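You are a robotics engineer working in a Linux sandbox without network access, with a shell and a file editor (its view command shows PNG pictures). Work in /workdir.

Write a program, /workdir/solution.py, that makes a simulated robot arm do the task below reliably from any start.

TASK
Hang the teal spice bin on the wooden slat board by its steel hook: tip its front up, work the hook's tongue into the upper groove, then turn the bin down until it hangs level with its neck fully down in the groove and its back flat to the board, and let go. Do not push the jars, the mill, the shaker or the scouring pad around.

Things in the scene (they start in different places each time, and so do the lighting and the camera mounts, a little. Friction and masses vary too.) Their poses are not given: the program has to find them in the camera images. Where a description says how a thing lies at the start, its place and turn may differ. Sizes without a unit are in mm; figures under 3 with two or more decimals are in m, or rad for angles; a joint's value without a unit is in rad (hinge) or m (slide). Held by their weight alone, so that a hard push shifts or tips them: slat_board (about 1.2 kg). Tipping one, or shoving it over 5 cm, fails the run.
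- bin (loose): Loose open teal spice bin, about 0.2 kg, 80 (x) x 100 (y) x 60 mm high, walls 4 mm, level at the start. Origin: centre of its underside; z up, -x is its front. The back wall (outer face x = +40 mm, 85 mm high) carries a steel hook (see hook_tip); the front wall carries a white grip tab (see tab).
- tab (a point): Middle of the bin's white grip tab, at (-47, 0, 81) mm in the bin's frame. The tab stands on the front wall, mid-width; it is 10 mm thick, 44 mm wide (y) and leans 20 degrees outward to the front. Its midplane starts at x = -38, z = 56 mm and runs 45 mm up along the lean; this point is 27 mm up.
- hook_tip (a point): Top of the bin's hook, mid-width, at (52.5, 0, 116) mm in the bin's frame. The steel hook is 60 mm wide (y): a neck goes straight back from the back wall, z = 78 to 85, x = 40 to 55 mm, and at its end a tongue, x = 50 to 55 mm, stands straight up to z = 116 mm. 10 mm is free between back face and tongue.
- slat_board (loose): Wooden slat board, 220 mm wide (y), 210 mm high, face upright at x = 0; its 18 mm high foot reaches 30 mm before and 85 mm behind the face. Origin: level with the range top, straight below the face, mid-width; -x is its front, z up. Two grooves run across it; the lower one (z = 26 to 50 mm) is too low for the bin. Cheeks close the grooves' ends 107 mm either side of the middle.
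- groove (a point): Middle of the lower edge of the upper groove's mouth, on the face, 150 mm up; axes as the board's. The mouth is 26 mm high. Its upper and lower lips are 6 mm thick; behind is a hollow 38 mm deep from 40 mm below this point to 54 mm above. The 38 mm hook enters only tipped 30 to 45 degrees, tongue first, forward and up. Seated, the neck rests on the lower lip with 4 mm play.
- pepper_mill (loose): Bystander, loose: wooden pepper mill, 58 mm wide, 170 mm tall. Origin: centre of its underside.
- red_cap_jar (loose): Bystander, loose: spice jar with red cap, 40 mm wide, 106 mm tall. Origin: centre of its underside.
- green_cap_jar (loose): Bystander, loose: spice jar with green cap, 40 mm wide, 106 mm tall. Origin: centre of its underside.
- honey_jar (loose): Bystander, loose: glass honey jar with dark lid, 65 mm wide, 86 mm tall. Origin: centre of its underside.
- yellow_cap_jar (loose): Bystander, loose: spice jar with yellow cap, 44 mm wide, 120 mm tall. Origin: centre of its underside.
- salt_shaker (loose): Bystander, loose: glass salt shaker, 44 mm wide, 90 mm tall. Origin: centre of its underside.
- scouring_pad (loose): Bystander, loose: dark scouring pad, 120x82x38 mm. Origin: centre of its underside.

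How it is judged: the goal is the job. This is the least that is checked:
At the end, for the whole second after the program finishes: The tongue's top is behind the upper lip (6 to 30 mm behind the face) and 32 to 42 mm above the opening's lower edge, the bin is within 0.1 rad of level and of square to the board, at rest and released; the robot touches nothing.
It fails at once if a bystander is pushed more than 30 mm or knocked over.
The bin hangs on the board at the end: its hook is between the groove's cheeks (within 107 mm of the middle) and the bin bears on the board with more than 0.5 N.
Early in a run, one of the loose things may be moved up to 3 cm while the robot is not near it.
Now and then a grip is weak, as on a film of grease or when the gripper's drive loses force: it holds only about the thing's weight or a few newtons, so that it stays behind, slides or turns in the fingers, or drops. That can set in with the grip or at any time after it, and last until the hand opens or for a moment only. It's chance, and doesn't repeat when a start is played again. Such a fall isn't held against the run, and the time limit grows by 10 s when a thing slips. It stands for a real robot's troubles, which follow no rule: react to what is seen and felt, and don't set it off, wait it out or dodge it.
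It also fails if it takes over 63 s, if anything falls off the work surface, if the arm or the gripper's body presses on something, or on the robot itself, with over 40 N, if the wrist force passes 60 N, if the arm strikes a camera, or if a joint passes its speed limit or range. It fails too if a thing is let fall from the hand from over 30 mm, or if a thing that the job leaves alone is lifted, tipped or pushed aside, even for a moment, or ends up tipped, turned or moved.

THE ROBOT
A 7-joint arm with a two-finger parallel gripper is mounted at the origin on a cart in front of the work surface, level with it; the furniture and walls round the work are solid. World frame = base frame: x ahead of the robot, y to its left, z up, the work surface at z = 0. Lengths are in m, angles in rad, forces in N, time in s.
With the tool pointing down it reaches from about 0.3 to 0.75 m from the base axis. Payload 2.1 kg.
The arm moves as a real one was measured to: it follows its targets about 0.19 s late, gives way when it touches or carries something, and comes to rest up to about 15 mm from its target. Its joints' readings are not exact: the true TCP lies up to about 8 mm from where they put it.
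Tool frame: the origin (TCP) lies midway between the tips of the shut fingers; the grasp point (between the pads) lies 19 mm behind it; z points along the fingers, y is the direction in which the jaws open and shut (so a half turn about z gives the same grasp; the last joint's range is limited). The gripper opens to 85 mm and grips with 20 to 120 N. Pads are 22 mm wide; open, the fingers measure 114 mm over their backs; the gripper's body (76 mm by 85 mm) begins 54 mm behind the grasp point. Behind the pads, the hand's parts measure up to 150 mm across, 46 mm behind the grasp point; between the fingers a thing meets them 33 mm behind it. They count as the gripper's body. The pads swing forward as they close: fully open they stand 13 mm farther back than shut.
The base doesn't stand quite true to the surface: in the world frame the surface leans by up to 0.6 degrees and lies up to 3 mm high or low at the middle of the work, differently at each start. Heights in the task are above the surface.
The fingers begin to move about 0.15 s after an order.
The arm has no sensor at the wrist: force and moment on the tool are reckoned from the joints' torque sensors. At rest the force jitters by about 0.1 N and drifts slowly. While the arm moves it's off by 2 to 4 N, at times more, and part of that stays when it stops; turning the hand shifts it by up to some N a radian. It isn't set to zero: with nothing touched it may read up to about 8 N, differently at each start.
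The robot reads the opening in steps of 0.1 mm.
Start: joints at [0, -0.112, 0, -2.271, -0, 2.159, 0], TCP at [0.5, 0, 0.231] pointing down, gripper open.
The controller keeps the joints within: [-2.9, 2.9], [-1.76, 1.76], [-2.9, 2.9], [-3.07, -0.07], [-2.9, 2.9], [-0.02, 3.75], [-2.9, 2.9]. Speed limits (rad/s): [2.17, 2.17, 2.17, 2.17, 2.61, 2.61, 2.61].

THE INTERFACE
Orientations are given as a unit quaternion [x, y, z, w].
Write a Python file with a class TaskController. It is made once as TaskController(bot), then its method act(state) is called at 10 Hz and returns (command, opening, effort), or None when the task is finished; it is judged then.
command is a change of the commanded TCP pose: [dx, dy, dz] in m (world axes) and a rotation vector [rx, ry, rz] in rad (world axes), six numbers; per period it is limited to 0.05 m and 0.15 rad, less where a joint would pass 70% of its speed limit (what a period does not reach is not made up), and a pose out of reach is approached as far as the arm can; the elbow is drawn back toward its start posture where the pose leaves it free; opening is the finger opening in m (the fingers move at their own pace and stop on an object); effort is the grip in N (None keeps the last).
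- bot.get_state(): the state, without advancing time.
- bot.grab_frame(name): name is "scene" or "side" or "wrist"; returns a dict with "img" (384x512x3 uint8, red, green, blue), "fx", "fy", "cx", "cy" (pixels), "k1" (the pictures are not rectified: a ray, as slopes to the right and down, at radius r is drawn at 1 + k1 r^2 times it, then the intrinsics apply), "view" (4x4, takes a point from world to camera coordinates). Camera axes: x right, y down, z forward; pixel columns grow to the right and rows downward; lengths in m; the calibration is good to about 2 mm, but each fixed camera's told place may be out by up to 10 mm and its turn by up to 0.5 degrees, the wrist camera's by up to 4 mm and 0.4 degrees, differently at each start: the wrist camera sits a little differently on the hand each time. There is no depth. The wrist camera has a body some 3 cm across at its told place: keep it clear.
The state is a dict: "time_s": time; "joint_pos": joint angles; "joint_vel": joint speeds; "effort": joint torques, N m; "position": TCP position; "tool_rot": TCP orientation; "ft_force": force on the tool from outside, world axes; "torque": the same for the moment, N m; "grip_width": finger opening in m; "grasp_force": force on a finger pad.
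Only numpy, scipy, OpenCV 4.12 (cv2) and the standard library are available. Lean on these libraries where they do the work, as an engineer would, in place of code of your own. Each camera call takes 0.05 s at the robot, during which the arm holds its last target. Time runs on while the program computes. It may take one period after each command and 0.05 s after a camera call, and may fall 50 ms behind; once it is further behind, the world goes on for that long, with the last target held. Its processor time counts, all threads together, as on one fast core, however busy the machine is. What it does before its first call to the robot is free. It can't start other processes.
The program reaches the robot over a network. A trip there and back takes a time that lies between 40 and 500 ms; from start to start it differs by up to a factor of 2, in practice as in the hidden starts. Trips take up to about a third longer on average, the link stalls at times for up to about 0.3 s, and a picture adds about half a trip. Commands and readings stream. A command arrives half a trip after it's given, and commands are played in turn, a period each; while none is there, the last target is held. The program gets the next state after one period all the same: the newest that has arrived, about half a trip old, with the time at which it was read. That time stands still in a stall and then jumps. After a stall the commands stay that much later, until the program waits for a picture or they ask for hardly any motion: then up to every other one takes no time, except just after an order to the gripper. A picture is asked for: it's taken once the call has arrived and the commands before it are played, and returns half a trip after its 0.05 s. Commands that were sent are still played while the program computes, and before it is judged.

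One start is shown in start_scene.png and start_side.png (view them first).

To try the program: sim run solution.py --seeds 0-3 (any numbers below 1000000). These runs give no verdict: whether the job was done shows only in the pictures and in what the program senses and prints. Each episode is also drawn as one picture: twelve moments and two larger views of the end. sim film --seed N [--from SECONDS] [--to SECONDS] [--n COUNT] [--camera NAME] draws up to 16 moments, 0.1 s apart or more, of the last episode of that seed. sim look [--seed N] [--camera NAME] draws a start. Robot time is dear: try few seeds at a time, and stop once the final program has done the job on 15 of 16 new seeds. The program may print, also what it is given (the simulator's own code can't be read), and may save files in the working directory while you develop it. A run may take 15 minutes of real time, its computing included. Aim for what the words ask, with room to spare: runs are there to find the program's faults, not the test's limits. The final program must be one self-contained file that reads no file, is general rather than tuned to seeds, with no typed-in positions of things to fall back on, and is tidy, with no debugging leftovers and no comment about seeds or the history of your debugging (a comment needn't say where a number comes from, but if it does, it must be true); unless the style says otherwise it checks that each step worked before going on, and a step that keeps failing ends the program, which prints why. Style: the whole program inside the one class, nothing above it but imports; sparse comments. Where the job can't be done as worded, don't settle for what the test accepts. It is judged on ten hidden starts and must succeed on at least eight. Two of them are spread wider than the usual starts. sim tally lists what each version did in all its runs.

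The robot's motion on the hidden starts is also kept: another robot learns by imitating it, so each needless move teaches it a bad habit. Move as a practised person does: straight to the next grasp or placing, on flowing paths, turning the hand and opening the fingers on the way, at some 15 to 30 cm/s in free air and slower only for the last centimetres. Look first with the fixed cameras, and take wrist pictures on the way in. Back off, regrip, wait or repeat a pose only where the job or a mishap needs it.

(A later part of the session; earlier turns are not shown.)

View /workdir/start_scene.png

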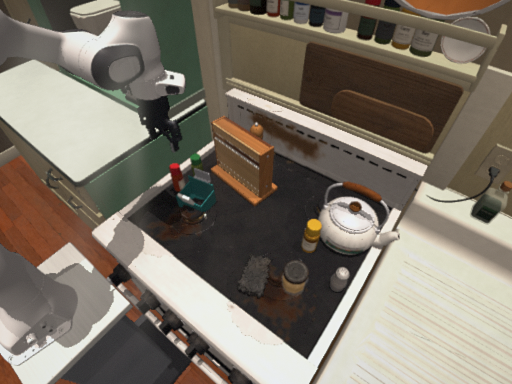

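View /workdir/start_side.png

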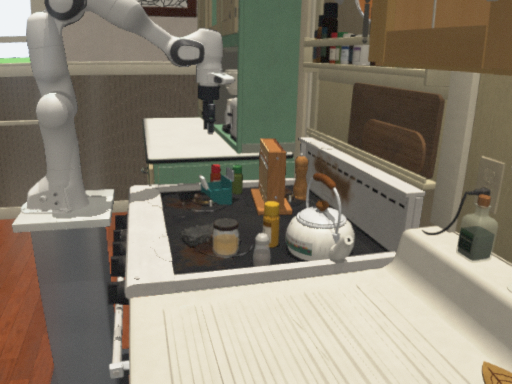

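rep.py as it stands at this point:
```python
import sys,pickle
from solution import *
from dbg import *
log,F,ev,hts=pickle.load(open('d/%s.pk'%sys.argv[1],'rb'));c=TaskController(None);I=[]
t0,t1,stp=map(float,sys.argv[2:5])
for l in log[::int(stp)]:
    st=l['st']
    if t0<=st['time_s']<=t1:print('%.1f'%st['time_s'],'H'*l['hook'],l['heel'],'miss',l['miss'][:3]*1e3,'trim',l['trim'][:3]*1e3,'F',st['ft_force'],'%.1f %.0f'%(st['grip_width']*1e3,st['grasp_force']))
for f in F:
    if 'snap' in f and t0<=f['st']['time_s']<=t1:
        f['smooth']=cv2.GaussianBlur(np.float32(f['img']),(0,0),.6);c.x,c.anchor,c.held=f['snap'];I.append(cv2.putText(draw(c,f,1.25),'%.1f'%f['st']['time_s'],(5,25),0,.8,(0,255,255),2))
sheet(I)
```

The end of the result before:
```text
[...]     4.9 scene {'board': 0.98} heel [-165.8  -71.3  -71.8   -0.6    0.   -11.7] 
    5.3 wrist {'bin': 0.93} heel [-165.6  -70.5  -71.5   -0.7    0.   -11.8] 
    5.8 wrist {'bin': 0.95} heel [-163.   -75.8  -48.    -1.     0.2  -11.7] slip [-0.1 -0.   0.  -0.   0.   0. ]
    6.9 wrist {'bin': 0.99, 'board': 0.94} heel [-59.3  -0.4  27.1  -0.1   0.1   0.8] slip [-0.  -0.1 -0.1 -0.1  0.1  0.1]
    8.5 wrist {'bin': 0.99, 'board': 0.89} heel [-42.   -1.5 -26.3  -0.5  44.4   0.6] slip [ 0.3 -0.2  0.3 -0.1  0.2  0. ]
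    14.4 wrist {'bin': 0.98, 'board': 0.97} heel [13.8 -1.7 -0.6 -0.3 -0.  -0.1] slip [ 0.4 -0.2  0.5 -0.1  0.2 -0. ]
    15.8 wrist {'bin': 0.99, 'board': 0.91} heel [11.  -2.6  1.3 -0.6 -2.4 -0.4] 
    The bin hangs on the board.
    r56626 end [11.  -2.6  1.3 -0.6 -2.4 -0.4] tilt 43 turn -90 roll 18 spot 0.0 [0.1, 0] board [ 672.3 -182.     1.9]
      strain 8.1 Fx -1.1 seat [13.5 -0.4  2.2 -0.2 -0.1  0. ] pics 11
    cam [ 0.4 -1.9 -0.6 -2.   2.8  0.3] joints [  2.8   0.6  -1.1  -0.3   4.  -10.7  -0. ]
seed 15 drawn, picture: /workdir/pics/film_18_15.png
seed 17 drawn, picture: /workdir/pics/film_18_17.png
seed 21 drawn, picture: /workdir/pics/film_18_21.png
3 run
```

```bash
cd /workdir; python3 rep.py r56353 6.5 14.6 1; python3 rep.py r56666 3 99 3
```

View /workdir/t.png

View /workdir/pics/film_15_4.png

```text
6.8  [-66.5  -2.1  25.1  -0.1   1.1  -0.5] miss [-0.3 -5.1  2. ] trim [-1.  -1.1 -1.1] F [ 2.9 -0.5 -2.5] 9.0 78
6.9  [-65.1  -6.   24.   -0.1   1.1  -0.9] miss [-0.3 -1.8  3.3] trim [-1.  -1.2 -0.9] F [ 3.1 -0.4 -2.7] 9.0 78
7.0  [-63.6  -8.5  23.2  -0.2   1.3  -0.8] miss [-0.4  0.9  4.1] trim [-1.  -1.2 -0.6] F [ 2.9 -0.3 -4.4] 9.0 78
7.1  [-60.5  -7.3  21.5  -0.    2.8  -0. ] miss [1.5 0.5 4.2] trim [-1.  -1.1 -0.5] F [ 2.7 -2.1 -5.3] 9.0 78
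7.2  [-56.8  -4.8  19.8   0.2   5.7   0.4] miss [ 1.8 -0.7  2.6] trim [-0.9 -1.2 -0.3] F [ 2.8 -1.7 -4.2] 9.0 78
7.2  [-53.7  -3.7  17.8   0.4   9.7   0.6] miss [ 1.6 -0.9 -0.1] trim [-0.8 -1.2 -0.4] F [ 3.3 -1.4 -4.1] 9.0 78
7.3  [-51.4  -3.3  15.1   0.5  14.    0.6] miss [ 1.5 -0.5 -2.3] trim [-0.8 -1.2 -0.5] F [ 2.7 -0.5 -4.1] 9.0 78
7.5  [-50.9  -2.4  10.2   0.7  19.5   0.6] miss [ 2.7 -0.5 -3.8] trim [-0.6 -1.3 -0.7] F [ 2.8 -2.4 -3.9] 9.0 78
7.6  [-49.7  -0.9   5.4   0.7  25.    0.7] miss [ 3.  -1.  -4.7] trim [-0.4 -1.3 -0.9] F [ 2.  -1.4 -3.3] 9.0 78
7.7  [-47.2   0.6   0.4   0.7  30.2   0.7] miss [ 1.7 -1.4 -4.9] trim [-0.2 -1.5 -1.3] F [ 3.4 -1.6 -2.3] 9.0 78
7.8  [-44.6   1.8  -5.3   0.7  35.    0.7] miss [ 0.2 -1.6 -3.7] trim [-0.2 -1.7 -1.8] F [ 1.7 -1.9 -1.6] 9.0 78
7.9  [-42.6   2.2 -11.7   0.6  39.    0.6] miss [-1.2 -1.5 -1.3] trim [-0.4 -1.9 -2. ] F [ 2.1 -0.1 -3.2] 9.0 78
8.0 H [-42.6  -1.1 -25.5   0.4  43.7   0. ] miss [-1.2 -1.5 -1.3] trim [-0.4 -1.9 -2. ] F [ 3.  -0.5 -2.3] 9.0 78
8.3 H [-42.7  -2.2 -24.7   0.4  43.6  -0.1] miss [-3.3  2.9  5.7] trim [-0.9 -1.5 -1.4] F [ 4.  -1.4 -2.1] 9.0 78
8.4 H [-42.6  -2.8 -23.9   0.4  43.6  -0.1] miss [-1.8  3.2  5.3] trim [-1.1 -1.  -0.9] F [ 3.9 -1.5 -2.4] 9.0 78
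8.5 H [-42.4  -2.6 -23.6   0.4  43.5  -0.1] miss [-1.1  3.   5.2] trim [-1.3 -0.6 -0.3] F [ 3.1 -1.3 -2.5] 9.0 78
8.6 H [-41.9  -1.4 -23.4   0.3  43.5  -0. ] miss [-0.7  1.8  5.2] trim [-1.4 -0.4  0.2] F [ 2.2 -1.8 -2.8] 9.0 78
8.7 H [-40.8   0.2 -22.5   0.2  43.4   0.1] miss [-0.5  0.4  4.7] trim [-1.5 -0.3  0.8] F [ 2.6 -1.5 -3.4] 9.0 78
8.8 H [-38.8   1.6 -21.    0.1  43.2   0.2] miss [-0.5 -1.   3.8] trim [-1.5 -0.5  1.3] F [ 2.5 -1.4 -4. ] 9.0 78
8.9 H [-35.4   2.4 -18.1  -0.1  42.8   0.2] miss [-0.5 -1.8  2. ] trim [-1.6 -0.7  1.5] F [ 2.6 -0.9 -4.5] 9.0 78
9.0 H [-31.7   2.3 -15.3  -0.3  42.5   0.3] miss [ 0.  -1.9  0.5] trim [-1.6 -1.   1.6] F [ 2.9 -0.9 -5.1] 9.0 78
9.1 H [-28.7   1.8 -13.4  -0.3  42.4   0.2] miss [ 0.4 -1.5 -0.5] trim [-1.5 -1.2  1.5] F [ 3.  -1.3 -4.4] 9.0 78
9.2 H [-26.5   1.1 -12.3  -0.4  42.4   0.2] miss [ 0.6 -0.9 -0.9] trim [-1.5 -1.3  1.4] F [ 2.8 -0.3 -4. ] 9.0 78
9.3 H [-23.9  -0.1 -11.4  -0.4  42.5   0.1] miss [ 0.6  0.2 -1. ] trim [-1.4 -1.3  1.3] F [ 2.2  0.1 -3.4] 9.0 78
9.4 H [-22.   -1.  -10.9  -0.4  42.5   0.1] miss [ 0.8  1.  -0.9] trim [-1.3 -1.2  1.2] F [ 2.4 -0.2 -3.8] 9.0 78
9.5 H [-20.4  -1.6 -10.3  -0.4  42.6   0. ] miss [ 0.8  1.5 -0.8] trim [-1.2 -0.9  1. ] F [ 1.9  0.  -4.3] 9.0 78
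9.6 H [-18.3  -1.7  -9.4  -0.3  42.7  -0. ] miss [ 1.   1.5 -0.5] trim [-1.  -0.7  1. ] F [ 1.8 -0.3 -4.5] 9.0 78
9.7 H [-15.9  -1.3  -8.4  -0.2  42.8  -0. ] miss [ 0.7  1.2 -0.4] trim [-0.9 -0.6  0.9] F [ 2.2 -1.5 -5.4] 9.0 78
9.8 H [-13.8  -0.7  -7.4  -0.2  42.8  -0. ] miss [ 0.7  0.6 -0.1] trim [-0.8 -0.5  0.9] F [ 2.2 -1.2 -5.7] 9.0 78
9.9 H [-11.9  -0.3  -6.5  -0.1  42.9  -0. ] miss [0.4 0.2 0.2] trim [-0.7 -0.4  0.9] F [ 1.6 -2.  -5. ] 9.0 78
10.0 H [-10.5  -0.2  -5.7  -0.1  42.9  -0. ] miss [0.2 0.1 0.4] trim [-0.7 -0.4  1. ] F [ 1.6 -1.2 -4.2] 9.0 78
10.1 H [-9.2 -0.4 -4.6 -0.1 43.  -0. ] miss [0.1 0.3 0.6] trim [-0.7 -0.4  1.1] F [ 1.7 -1.3 -4.3] 9.0 78
10.2 H [-8.1 -0.8 -3.5 -0.2 43.  -0.1] miss [0.1 0.6 0.6] trim [-0.7 -0.3  1.2] F [ 1.5 -1.1 -4.5] 9.0 78
10.3 H [-7.1 -1.2 -2.2 -0.2 43.1 -0.1] miss [0.1 0.9 0.6] trim [-0.7 -0.1  1.2] F [ 1.9 -0.6 -4.1] 9.0 78
10.4 H [-6.1 -1.5 -0.9 -0.2 43.1 -0.2] miss [0.2 1.1 0.5] trim [-0.7  0.   1.3] F [ 1.9 -0.8 -4.3] 9.0 78
10.5 H [-5.  -1.3  0.5 -0.1 43.1 -0.2] miss [0.2 0.9 0.4] trim [-0.6  0.1  1.3] F [ 2.2 -1.7 -4.5] 9.0 78
10.6 H [-3.8 -1.   1.9 -0.  43.  -0.2] miss [0.2 0.6 0.1] trim [-0.6  0.2  1.4] F [ 2.5 -2.1 -4.3] 9.0 78
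10.7 H [-2.4 -0.1  2.9  0.1 42.9 -0.2] miss [-0.  -0.2 -0.3] trim [-0.6  0.2  1.3] F [ 1.5 -2.2 -4.3] 9.0 78
10.8 H [ 0.7  0.7  3.1  0.3 42.3 -0.2] miss [-1.2 -0.9  0.1] trim [-0.8  0.1  1.3] F [ 2.2 -1.7 -4.1] 9.0 78
10.9 H [ 4.6  0.8  2.8  0.4 41.2 -0.3] miss [-3.6 -0.9  1.1] trim [-1.3 -0.   1.5] F [ 2.3 -3.1 -3.8] 9.0 78
11.0 H [ 6.1  0.9  2.6  0.3 40.3 -0.3] miss [-4.5 -1.   1.5] trim [-1.8 -0.2  1.7] F [ 2.7 -2.3 -3.4] 9.0 78
11.1 H [ 6.9  1.   2.9  0.3 39.3 -0.3] miss [-4.5 -1.2  1.4] trim [-2.3 -0.3  1.8] F [ 3.4 -1.3 -2.9] 9.0 78
11.2 H [ 7.5  1.2  3.7  0.1 38.  -0.2] miss [-4.3 -1.3  1. ] trim [-2.8 -0.5  2. ] F [ 3.5 -1.6 -2.7] 9.0 78
11.3 H [ 8.   1.4  4.4  0.  36.8 -0.1] miss [-4.  -1.4  0.6] trim [-3.3 -0.6  2. ] F [ 4.  -1.6 -2.5] 9.0 78
11.4 H [ 8.3  1.6  4.9  0.  35.5 -0.1] miss [-3.4 -1.5  0.2] trim [-3.7 -0.8  2.1] F [ 4.  -2.5 -3.4] 9.0 78
11.5 H [ 8.5  1.6  5.3  0.  34.1 -0. ] miss [-2.7 -1.4 -0.1] trim [-3.9 -1.   2. ] F [ 4.2 -1.7 -3. ] 9.0 78
11.6 H [ 8.5  1.4  5.4  0.  32.7  0. ] miss [-1.9 -1.2 -0.2] trim [-4.1 -1.1  2. ] F [ 4.5 -1.2 -3.3] 9.0 78
11.7 H [ 8.8  1.2  5.6  0.  30.9  0.1] miss [-1.2 -1.  -0.2] trim [-4.2 -1.2  2. ] F [ 4.1 -1.6 -2.6] 9.0 78
11.8 H [ 9.1  1.   5.5  0.1 29.1  0.1] miss [-0.7 -0.8 -0.1] trim [-4.3 -1.3  2. ] F [ 4.9 -2.5 -2.1] 9.0 78
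11.9 H [ 9.3  0.9  5.3  0.1 26.9  0.1] miss [-0.1 -0.7  0. ] trim [-4.3 -1.3  2. ] F [ 5.1 -1.6 -2. ] 9.0 78
12.0 H [ 9.2  0.9  5.2  0.2 24.8  0.1] miss [ 0.8 -0.7 -0.1] trim [-4.2 -1.4  2. ] F [ 4.7 -1.8 -1.4] 9.0 78
12.1 H [ 9.   0.9  5.2  0.2 22.8  0.1] miss [ 1.6 -0.8  0. ] trim [-4.1 -1.5  2. ] F [ 4.5 -1.3 -0.9] 9.0 78
12.2 H [ 8.8  0.9  5.2  0.2 20.9  0.1] miss [ 2.3 -0.8 -0.2] trim [-3.8 -1.6  2. ] F [ 4.1 -1.5 -1.2] 9.0 78
12.3 H [ 9.   0.8  5.3  0.2 18.9  0.1] miss [ 2.6 -0.8 -0. ] trim [-3.5 -1.7  2. ] F [ 4.3 -1.4 -0.5] 9.0 78
12.4 H [ 9.2  0.8  5.2  0.2 17.1  0.1] miss [ 2.7 -0.8 -0.3] trim [-3.2 -1.8  1.9] F [ 3.4 -1.3 -1.4] 9.0 78
12.5 H [ 9.4  0.5  5.2  0.2 15.3  0.1] miss [ 2.7 -0.6 -0.2] trim [-2.9 -1.8  1.9] F [ 3.5  0.  -2.3] 9.0 78
12.6 H [ 9.6  0.3  5.   0.2 13.5  0.1] miss [ 2.7 -0.3 -0.1] trim [-2.7 -1.9  1.9] F [ 3.5 -1.1 -1.3] 9.0 78
12.7 H [ 9.8 -0.   4.9  0.2 11.9  0.1] miss [ 2.7 -0.  -0. ] trim [-2.4 -1.9  1.9] F [ 3.  -1.4 -1.6] 9.0 78
12.8 H [10.2 -0.1  4.8  0.2 10.2  0. ] miss [ 2.5  0.  -0.1] trim [-2.1 -1.9  1.9] F [ 3.1 -1.7 -1.6] 9.0 78
12.9 H [10.8  0.3  4.5  0.3  7.9  0.1] miss [ 2.1 -0.3  0.2] trim [-1.8 -1.9  1.9] F [ 3.9 -1.8 -2. ] 9.0 78
13.0 H [11.1  0.7  4.2  0.3  5.9  0.1] miss [ 1.9 -0.6  0.1] trim [-1.6 -2.   1.9] F [ 3.6 -1.9 -1.9] 9.0 78
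13.1 H [11.3  1.   4.   0.3  4.1  0.1] miss [ 2.  -0.9  0.3] trim [-1.3 -2.1  2. ] F [ 3.9 -1.9 -2. ] 9.0 78
13.2 H [11.8  1.   3.8  0.3  2.7  0.1] miss [ 2.1 -0.9  0.4] trim [-1.  -2.2  2. ] F [ 3.4 -2.  -1.5] 9.0 78
13.3 H [12.5  0.8  4.1  0.1  1.7  0.1] miss [ 1.9 -0.6  0.2] trim [-0.7 -2.3  2. ] F [ 3.6 -2.3 -1.1] 9.0 78
13.4  [13.2  0.7  4.7  0.   0.8  0.1] miss [ 1.5 -0.5 -0.5] trim [-0.7 -2.3  2. ] F [ 3.5 -2.7 -1.2] 9.0 78
13.5  [13.6  0.5  4.6 -0.1  0.   0.1] miss [ 1.6 -0.3 -0.8] trim [-0.7 -2.3  2. ] F [ 2.6 -1.7 -0.6] 9.0 78
13.6  [13.6 -0.   3.8 -0.2 -0.3  0.1] miss [ 1.9  0.2 -0.9] trim [-0.7 -2.3  2. ] F [ 1.9 -1.8 -1.9] 9.0 78
13.7  [13.5 -0.2  3.2 -0.2 -0.3  0. ] miss [ 2.   0.2 -1. ] trim [-0.7 -2.3  2. ] F [ 3.  -1.8 -1.7] 9.0 78
13.8  [13.3 -0.1  2.2 -0.2 -0.2  0. ] miss [ 2.3  0.1 -1. ] trim [-0.7 -2.3  2. ] F [ 3.  -1.8 -2. ] 9.0 78
13.9  [13.7 -1.3  0.4 -0.3 -0.2  0. ] miss [ 2.3  0.1 -1. ] trim [-0.7 -2.3  2. ] F [ 2.3 -1.9  0.1] 9.0 78
14.3  [13.7 -1.3  0.4 -0.3 -0.2  0. ] miss [ 2.2  0.4 -1.8] trim [-0.7 -2.3  2. ] F [ 1.1 -1.5  0.7] 9.0 79
14.4  [13.7 -1.3  0.4 -0.3 -0.2  0. ] miss [ 2.2  0.4 -1.8] trim [-0.7 -2.3  2. ] F [ 1.2 -1.5  0.6] 9.0 79
14.5  [13.7 -1.3  0.4 -0.3 -0.2  0. ] miss [ 2.6  1.1 -1.7] trim [-0.7 -2.3  2. ] F [ 2.7 -1.7 -0.2] 10.4 0
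14.6  [13.7 -1.3  0.4 -0.3 -0.2  0. ] miss [ 2.6  1.1 -1.7] trim [-0.4 -2.2  1.8] F [ 2.4 -2.   0.2] 24.9 0
3.3  [-194.7  -54.5  -73.1   -0.5   -0.8   -9. ] miss [ 3.8 -2.6  1.1] trim [ 0.6 -0.4 -0.2] F [-1.7  2.9  1.4] 40.0 0
3.8  [-194.5  -54.3  -73.3   -0.6   -0.8   -9.1] miss [-1.1 -0.2 -0.5] trim [ 0.3 -0.7 -0.3] F [-1.6  5.   0.7] 40.0 0
4.0  [-194.5  -54.3  -73.3   -0.6   -0.8   -9.1] miss [-2.4  3.4 -0.4] trim [-0.1 -0.1 -0.3] F [-1.9  5.   0.6] 40.0 0
4.4  [-194.5  -54.3  -73.3   -0.6   -0.8   -9.1] miss [-0.2  3.6  0.3] trim [-0.3  1.1 -0.3] F [-1.2  3.1  1.1] 40.0 0
4.7  [-194.5  -54.3  -73.3   -0.6   -0.8   -9.1] miss [ 0.1  3.2 -0.2] trim [-0.4  2.7 -0.3] F [-1.5  3.4  0.6] 40.0 0
5.0  [-194.5  -54.4  -73.6   -0.6   -0.8   -9. ] miss [ 0.5  0.2 -1.9] trim [-0.3  3.1 -0.6] F [-0.6  3.6 -0.4] 40.0 0
6.1  [-194.3  -54.6  -72.9   -0.7   -0.6   -9. ] miss [-0.5 -1.8  1.1] trim [-0.4  2.8 -0.4] F [-1.   4.7  0.4] 9.0 79
6.6  [-194.1  -55.8  -31.6   -0.7   -2.1   -9.3] miss [-0.9  0.7  0.1] trim [-0.5  2.8 -0.4] F [-0.9  2.5 -2.3] 9.0 79
6.9  [-193.3  -50.9   -9.    -0.3   -1.2   -8.7] miss [-2.3 -3.4  0.6] trim [-0.5  2.7 -0.4] F [-0.5  3.  -4.9] 9.0 79
7.2  [-194.4  -48.    60.6    0.7   -1.6   -8.6] miss [-2.1 -6.5  0.1] trim [-1.   2.1 -0.4] F [-0.1  4.  -3.7] 9.0 78
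7.5  [-199.9  -50.3  110.1    0.1   -1.5   -8.7] miss [ 3.2 -5.2  0.3] trim [-0.3  1.  -0.4] F [-1.4  3.8 -4. ] 9.0 79
7.8  [-190.3  -50.8  119.    -0.6   -0.9   -8.2] miss [ 0.4 -2.3 -3.5] trim [-0.2  0.8 -0.6] F [-3.4  4.2 -5.1] 9.0 79
8.2  [-117.   -35.2  128.4   -1.3   -1.2   -3.6] miss [ 0.6  0.8 -5.8] trim [-0.1  0.8 -1.2] F [-1.7  4.2 -2.6] 9.0 78
8.7  [-53.9 -26.6 114.8  -0.3   1.5   0.7] miss [-1.6  1.9  2.5] trim [-0.6  1.  -0.7] F [-1.5  3.2 -3.3] 9.0 78
9.0  [-55.3 -23.2 105.8   0.2   5.9   0.5] miss [ 1.6 -2.5  0.4] trim [-0.5  1.  -0.5] F [-2.2  2.7 -2.1] 9.0 79
9.3  [-40.7 -19.6  76.6   0.8  18.8   0.1] miss [-9.2 -4.  -8.7] trim [-0.7  0.5 -0.9] F [-1.2  1.9  8.1] 9.0 80
9.6  [-43.  -21.1  15.9   0.1  35.3   0. ] miss [-3.6 -1.8 -5.2] trim [-1.8 -0.1 -2.1] F [ 0.2  2.3 -0.7] 9.0 78
10.2 H [-38.  -23.5 -23.9  -0.   43.6  -0. ] miss [-2.7  2.1  4.3] trim [-2.5 -0.1 -1.7] F [-0.2  3.2 -2. ] 9.0 79
10.5 H [-39.3 -21.8 -18.2   0.2  43.3   0.1] miss [ 0.7 -0.6  0.5] trim [-2.4  0.2 -1.3] F [-1.1  2.4 -1.5] 9.0 79
10.8 H [-30.5 -18.7 -14.9  -0.1  42.7  -0. ] miss [-0.3 -3.9  0.1] trim [-2.4 -1.2 -1.3] F [-2.3  3.6 -2.1] 9.0 79
11.1 H [-22.7 -22.  -13.8  -0.4  42.7  -0. ] miss [-0.  -0.7  1.4] trim [-2.4 -1.9 -0.9] F [-1.2  4.4 -1.8] 9.0 79
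11.4 H [-16.  -21.9 -10.    0.3  42.8  -0.1] miss [ 0.1 -0.6  0.9] trim [-2.4 -2.1 -0.4] F [-2.   4.1 -1.4] 9.0 79
11.7 H [-11.1 -22.9  -6.5  -0.1  43.   -0. ] miss [0.3 0.3 0.7] trim [-2.4 -2.3 -0.1] F [-0.6  4.8 -2.6] 9.0 79
11.9 H [ -8.2 -24.1  -3.4  -0.8  43.1   0.1] miss [0.5 1.3 0.7] trim [-2.2 -1.7  0.2] F [-0.1  4.1 -2.4] 9.0 79
12.3 H [ -4.4 -22.3   1.5  -0.1  43.    0. ] miss [ 0.3 -0.2  0.3] trim [-2.1 -1.7  0.4] F [ 0.4  4.4 -3. ] 9.0 79
12.6 H [  3.4 -24.3   2.5   0.4  41.4  -0.2] miss [-2.3  2.   1.2] trim [-2.3 -1.4  0.6] F [ 0.3  4.2 -1.6] 9.0 79
12.9 H [  6.5 -26.2   3.5   0.2  38.3  -0.3] miss [-2.8  3.8  1. ] trim [-3.5 -0.   1.1] F [ 0.2  3.5 -0.7] 9.0 79
13.2 H [  7.5 -25.2   5.2  -0.3  34.3  -0. ] miss [-1.4  2.9  0. ] trim [-4.2  1.1  1.2] F [0.3 3.7 0. ] 9.0 79
13.5 H [  8.5 -22.5   5.7  -0.1  29.3   0.2] miss [-0.1  0.4 -0.1] trim [-4.3  1.5  1.1] F [ 0.2  3.8 -0.5] 9.0 79
13.8 H [  8.7 -20.8   5.7   0.2  22.9   0.3] miss [ 1.7 -1.5 -0.2] trim [-4.   1.2  1. ] F [-0.1  3.6 -1.1] 9.0 79
14.1 H [  9.  -20.3   5.6   0.3  17.2   0.2] miss [ 2.5 -2.3 -0.3] trim [-3.2  0.5  0.9] F [-0.3  3.   0. ] 9.0 79
14.4 H [ 10.  -20.4   5.3   0.3  11.8   0.2] miss [ 2.2 -2.2 -0.1] trim [-2.4 -0.2  0.8] F [-0.9  3.9 -1. ] 9.0 79
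14.7 H [ 11.3 -20.4   4.9   0.4   6.1   0.1] miss [ 1.3 -2.1 -0. ] trim [-1.9 -1.   0.8] F [-0.7  4.  -0.6] 9.0 79
14.9 H [ 12.6 -21.5   4.3   0.2   1.8   0.1] miss [ 1.6 -1.2  0. ] trim [-1.2 -1.7  0.8] F [-1.1  2.8 -1.8] 9.0 79
15.3  [ 14.  -23.    4.1  -0.3  -0.4   0. ] miss [ 1.5  0.4 -1. ] trim [-1.2 -1.7  0.8] F [-1.1  2.6 -2.5] 9.0 79
15.6  [ 13.2 -24.5  -1.5  -0.3  -0.2  -0.1] miss [ 1.5  0.6 -1.3] trim [-1.2 -1.7  0.8] F [-0.6  2.2 -1.8] 9.0 79
16.1  [ 13.2 -24.5  -1.5  -0.3  -0.2  -0.1] miss [ 2.5  1.1 -0.1] trim [-1.2 -1.7  0.8] F [-0.6  2.9  0. ] 9.6 36
16.4  [ 13.2 -24.5  -1.5  -0.3  -0.2  -0.1] miss [2.  0.8 1.1] trim [-0.6 -1.4  0.9] F [-1.5  2.5  0.8] 40.0 0
16.7  [ 13.2 -24.5  -1.5  -0.3  -0.2  -0.1] miss [-0.3  1.6  0.8] trim [-0.4 -1.2  1.1] F [-0.7  3.6 -2.2] 40.0 0
17.0  [ 13.2 -24.5  -1.5  -0.3  -0.2  -0.1] miss [-4.1  2.9 -0.6] trim [-1.2 -0.6  1. ] F [-1.3  4.  -1.3] 40.0 0
```

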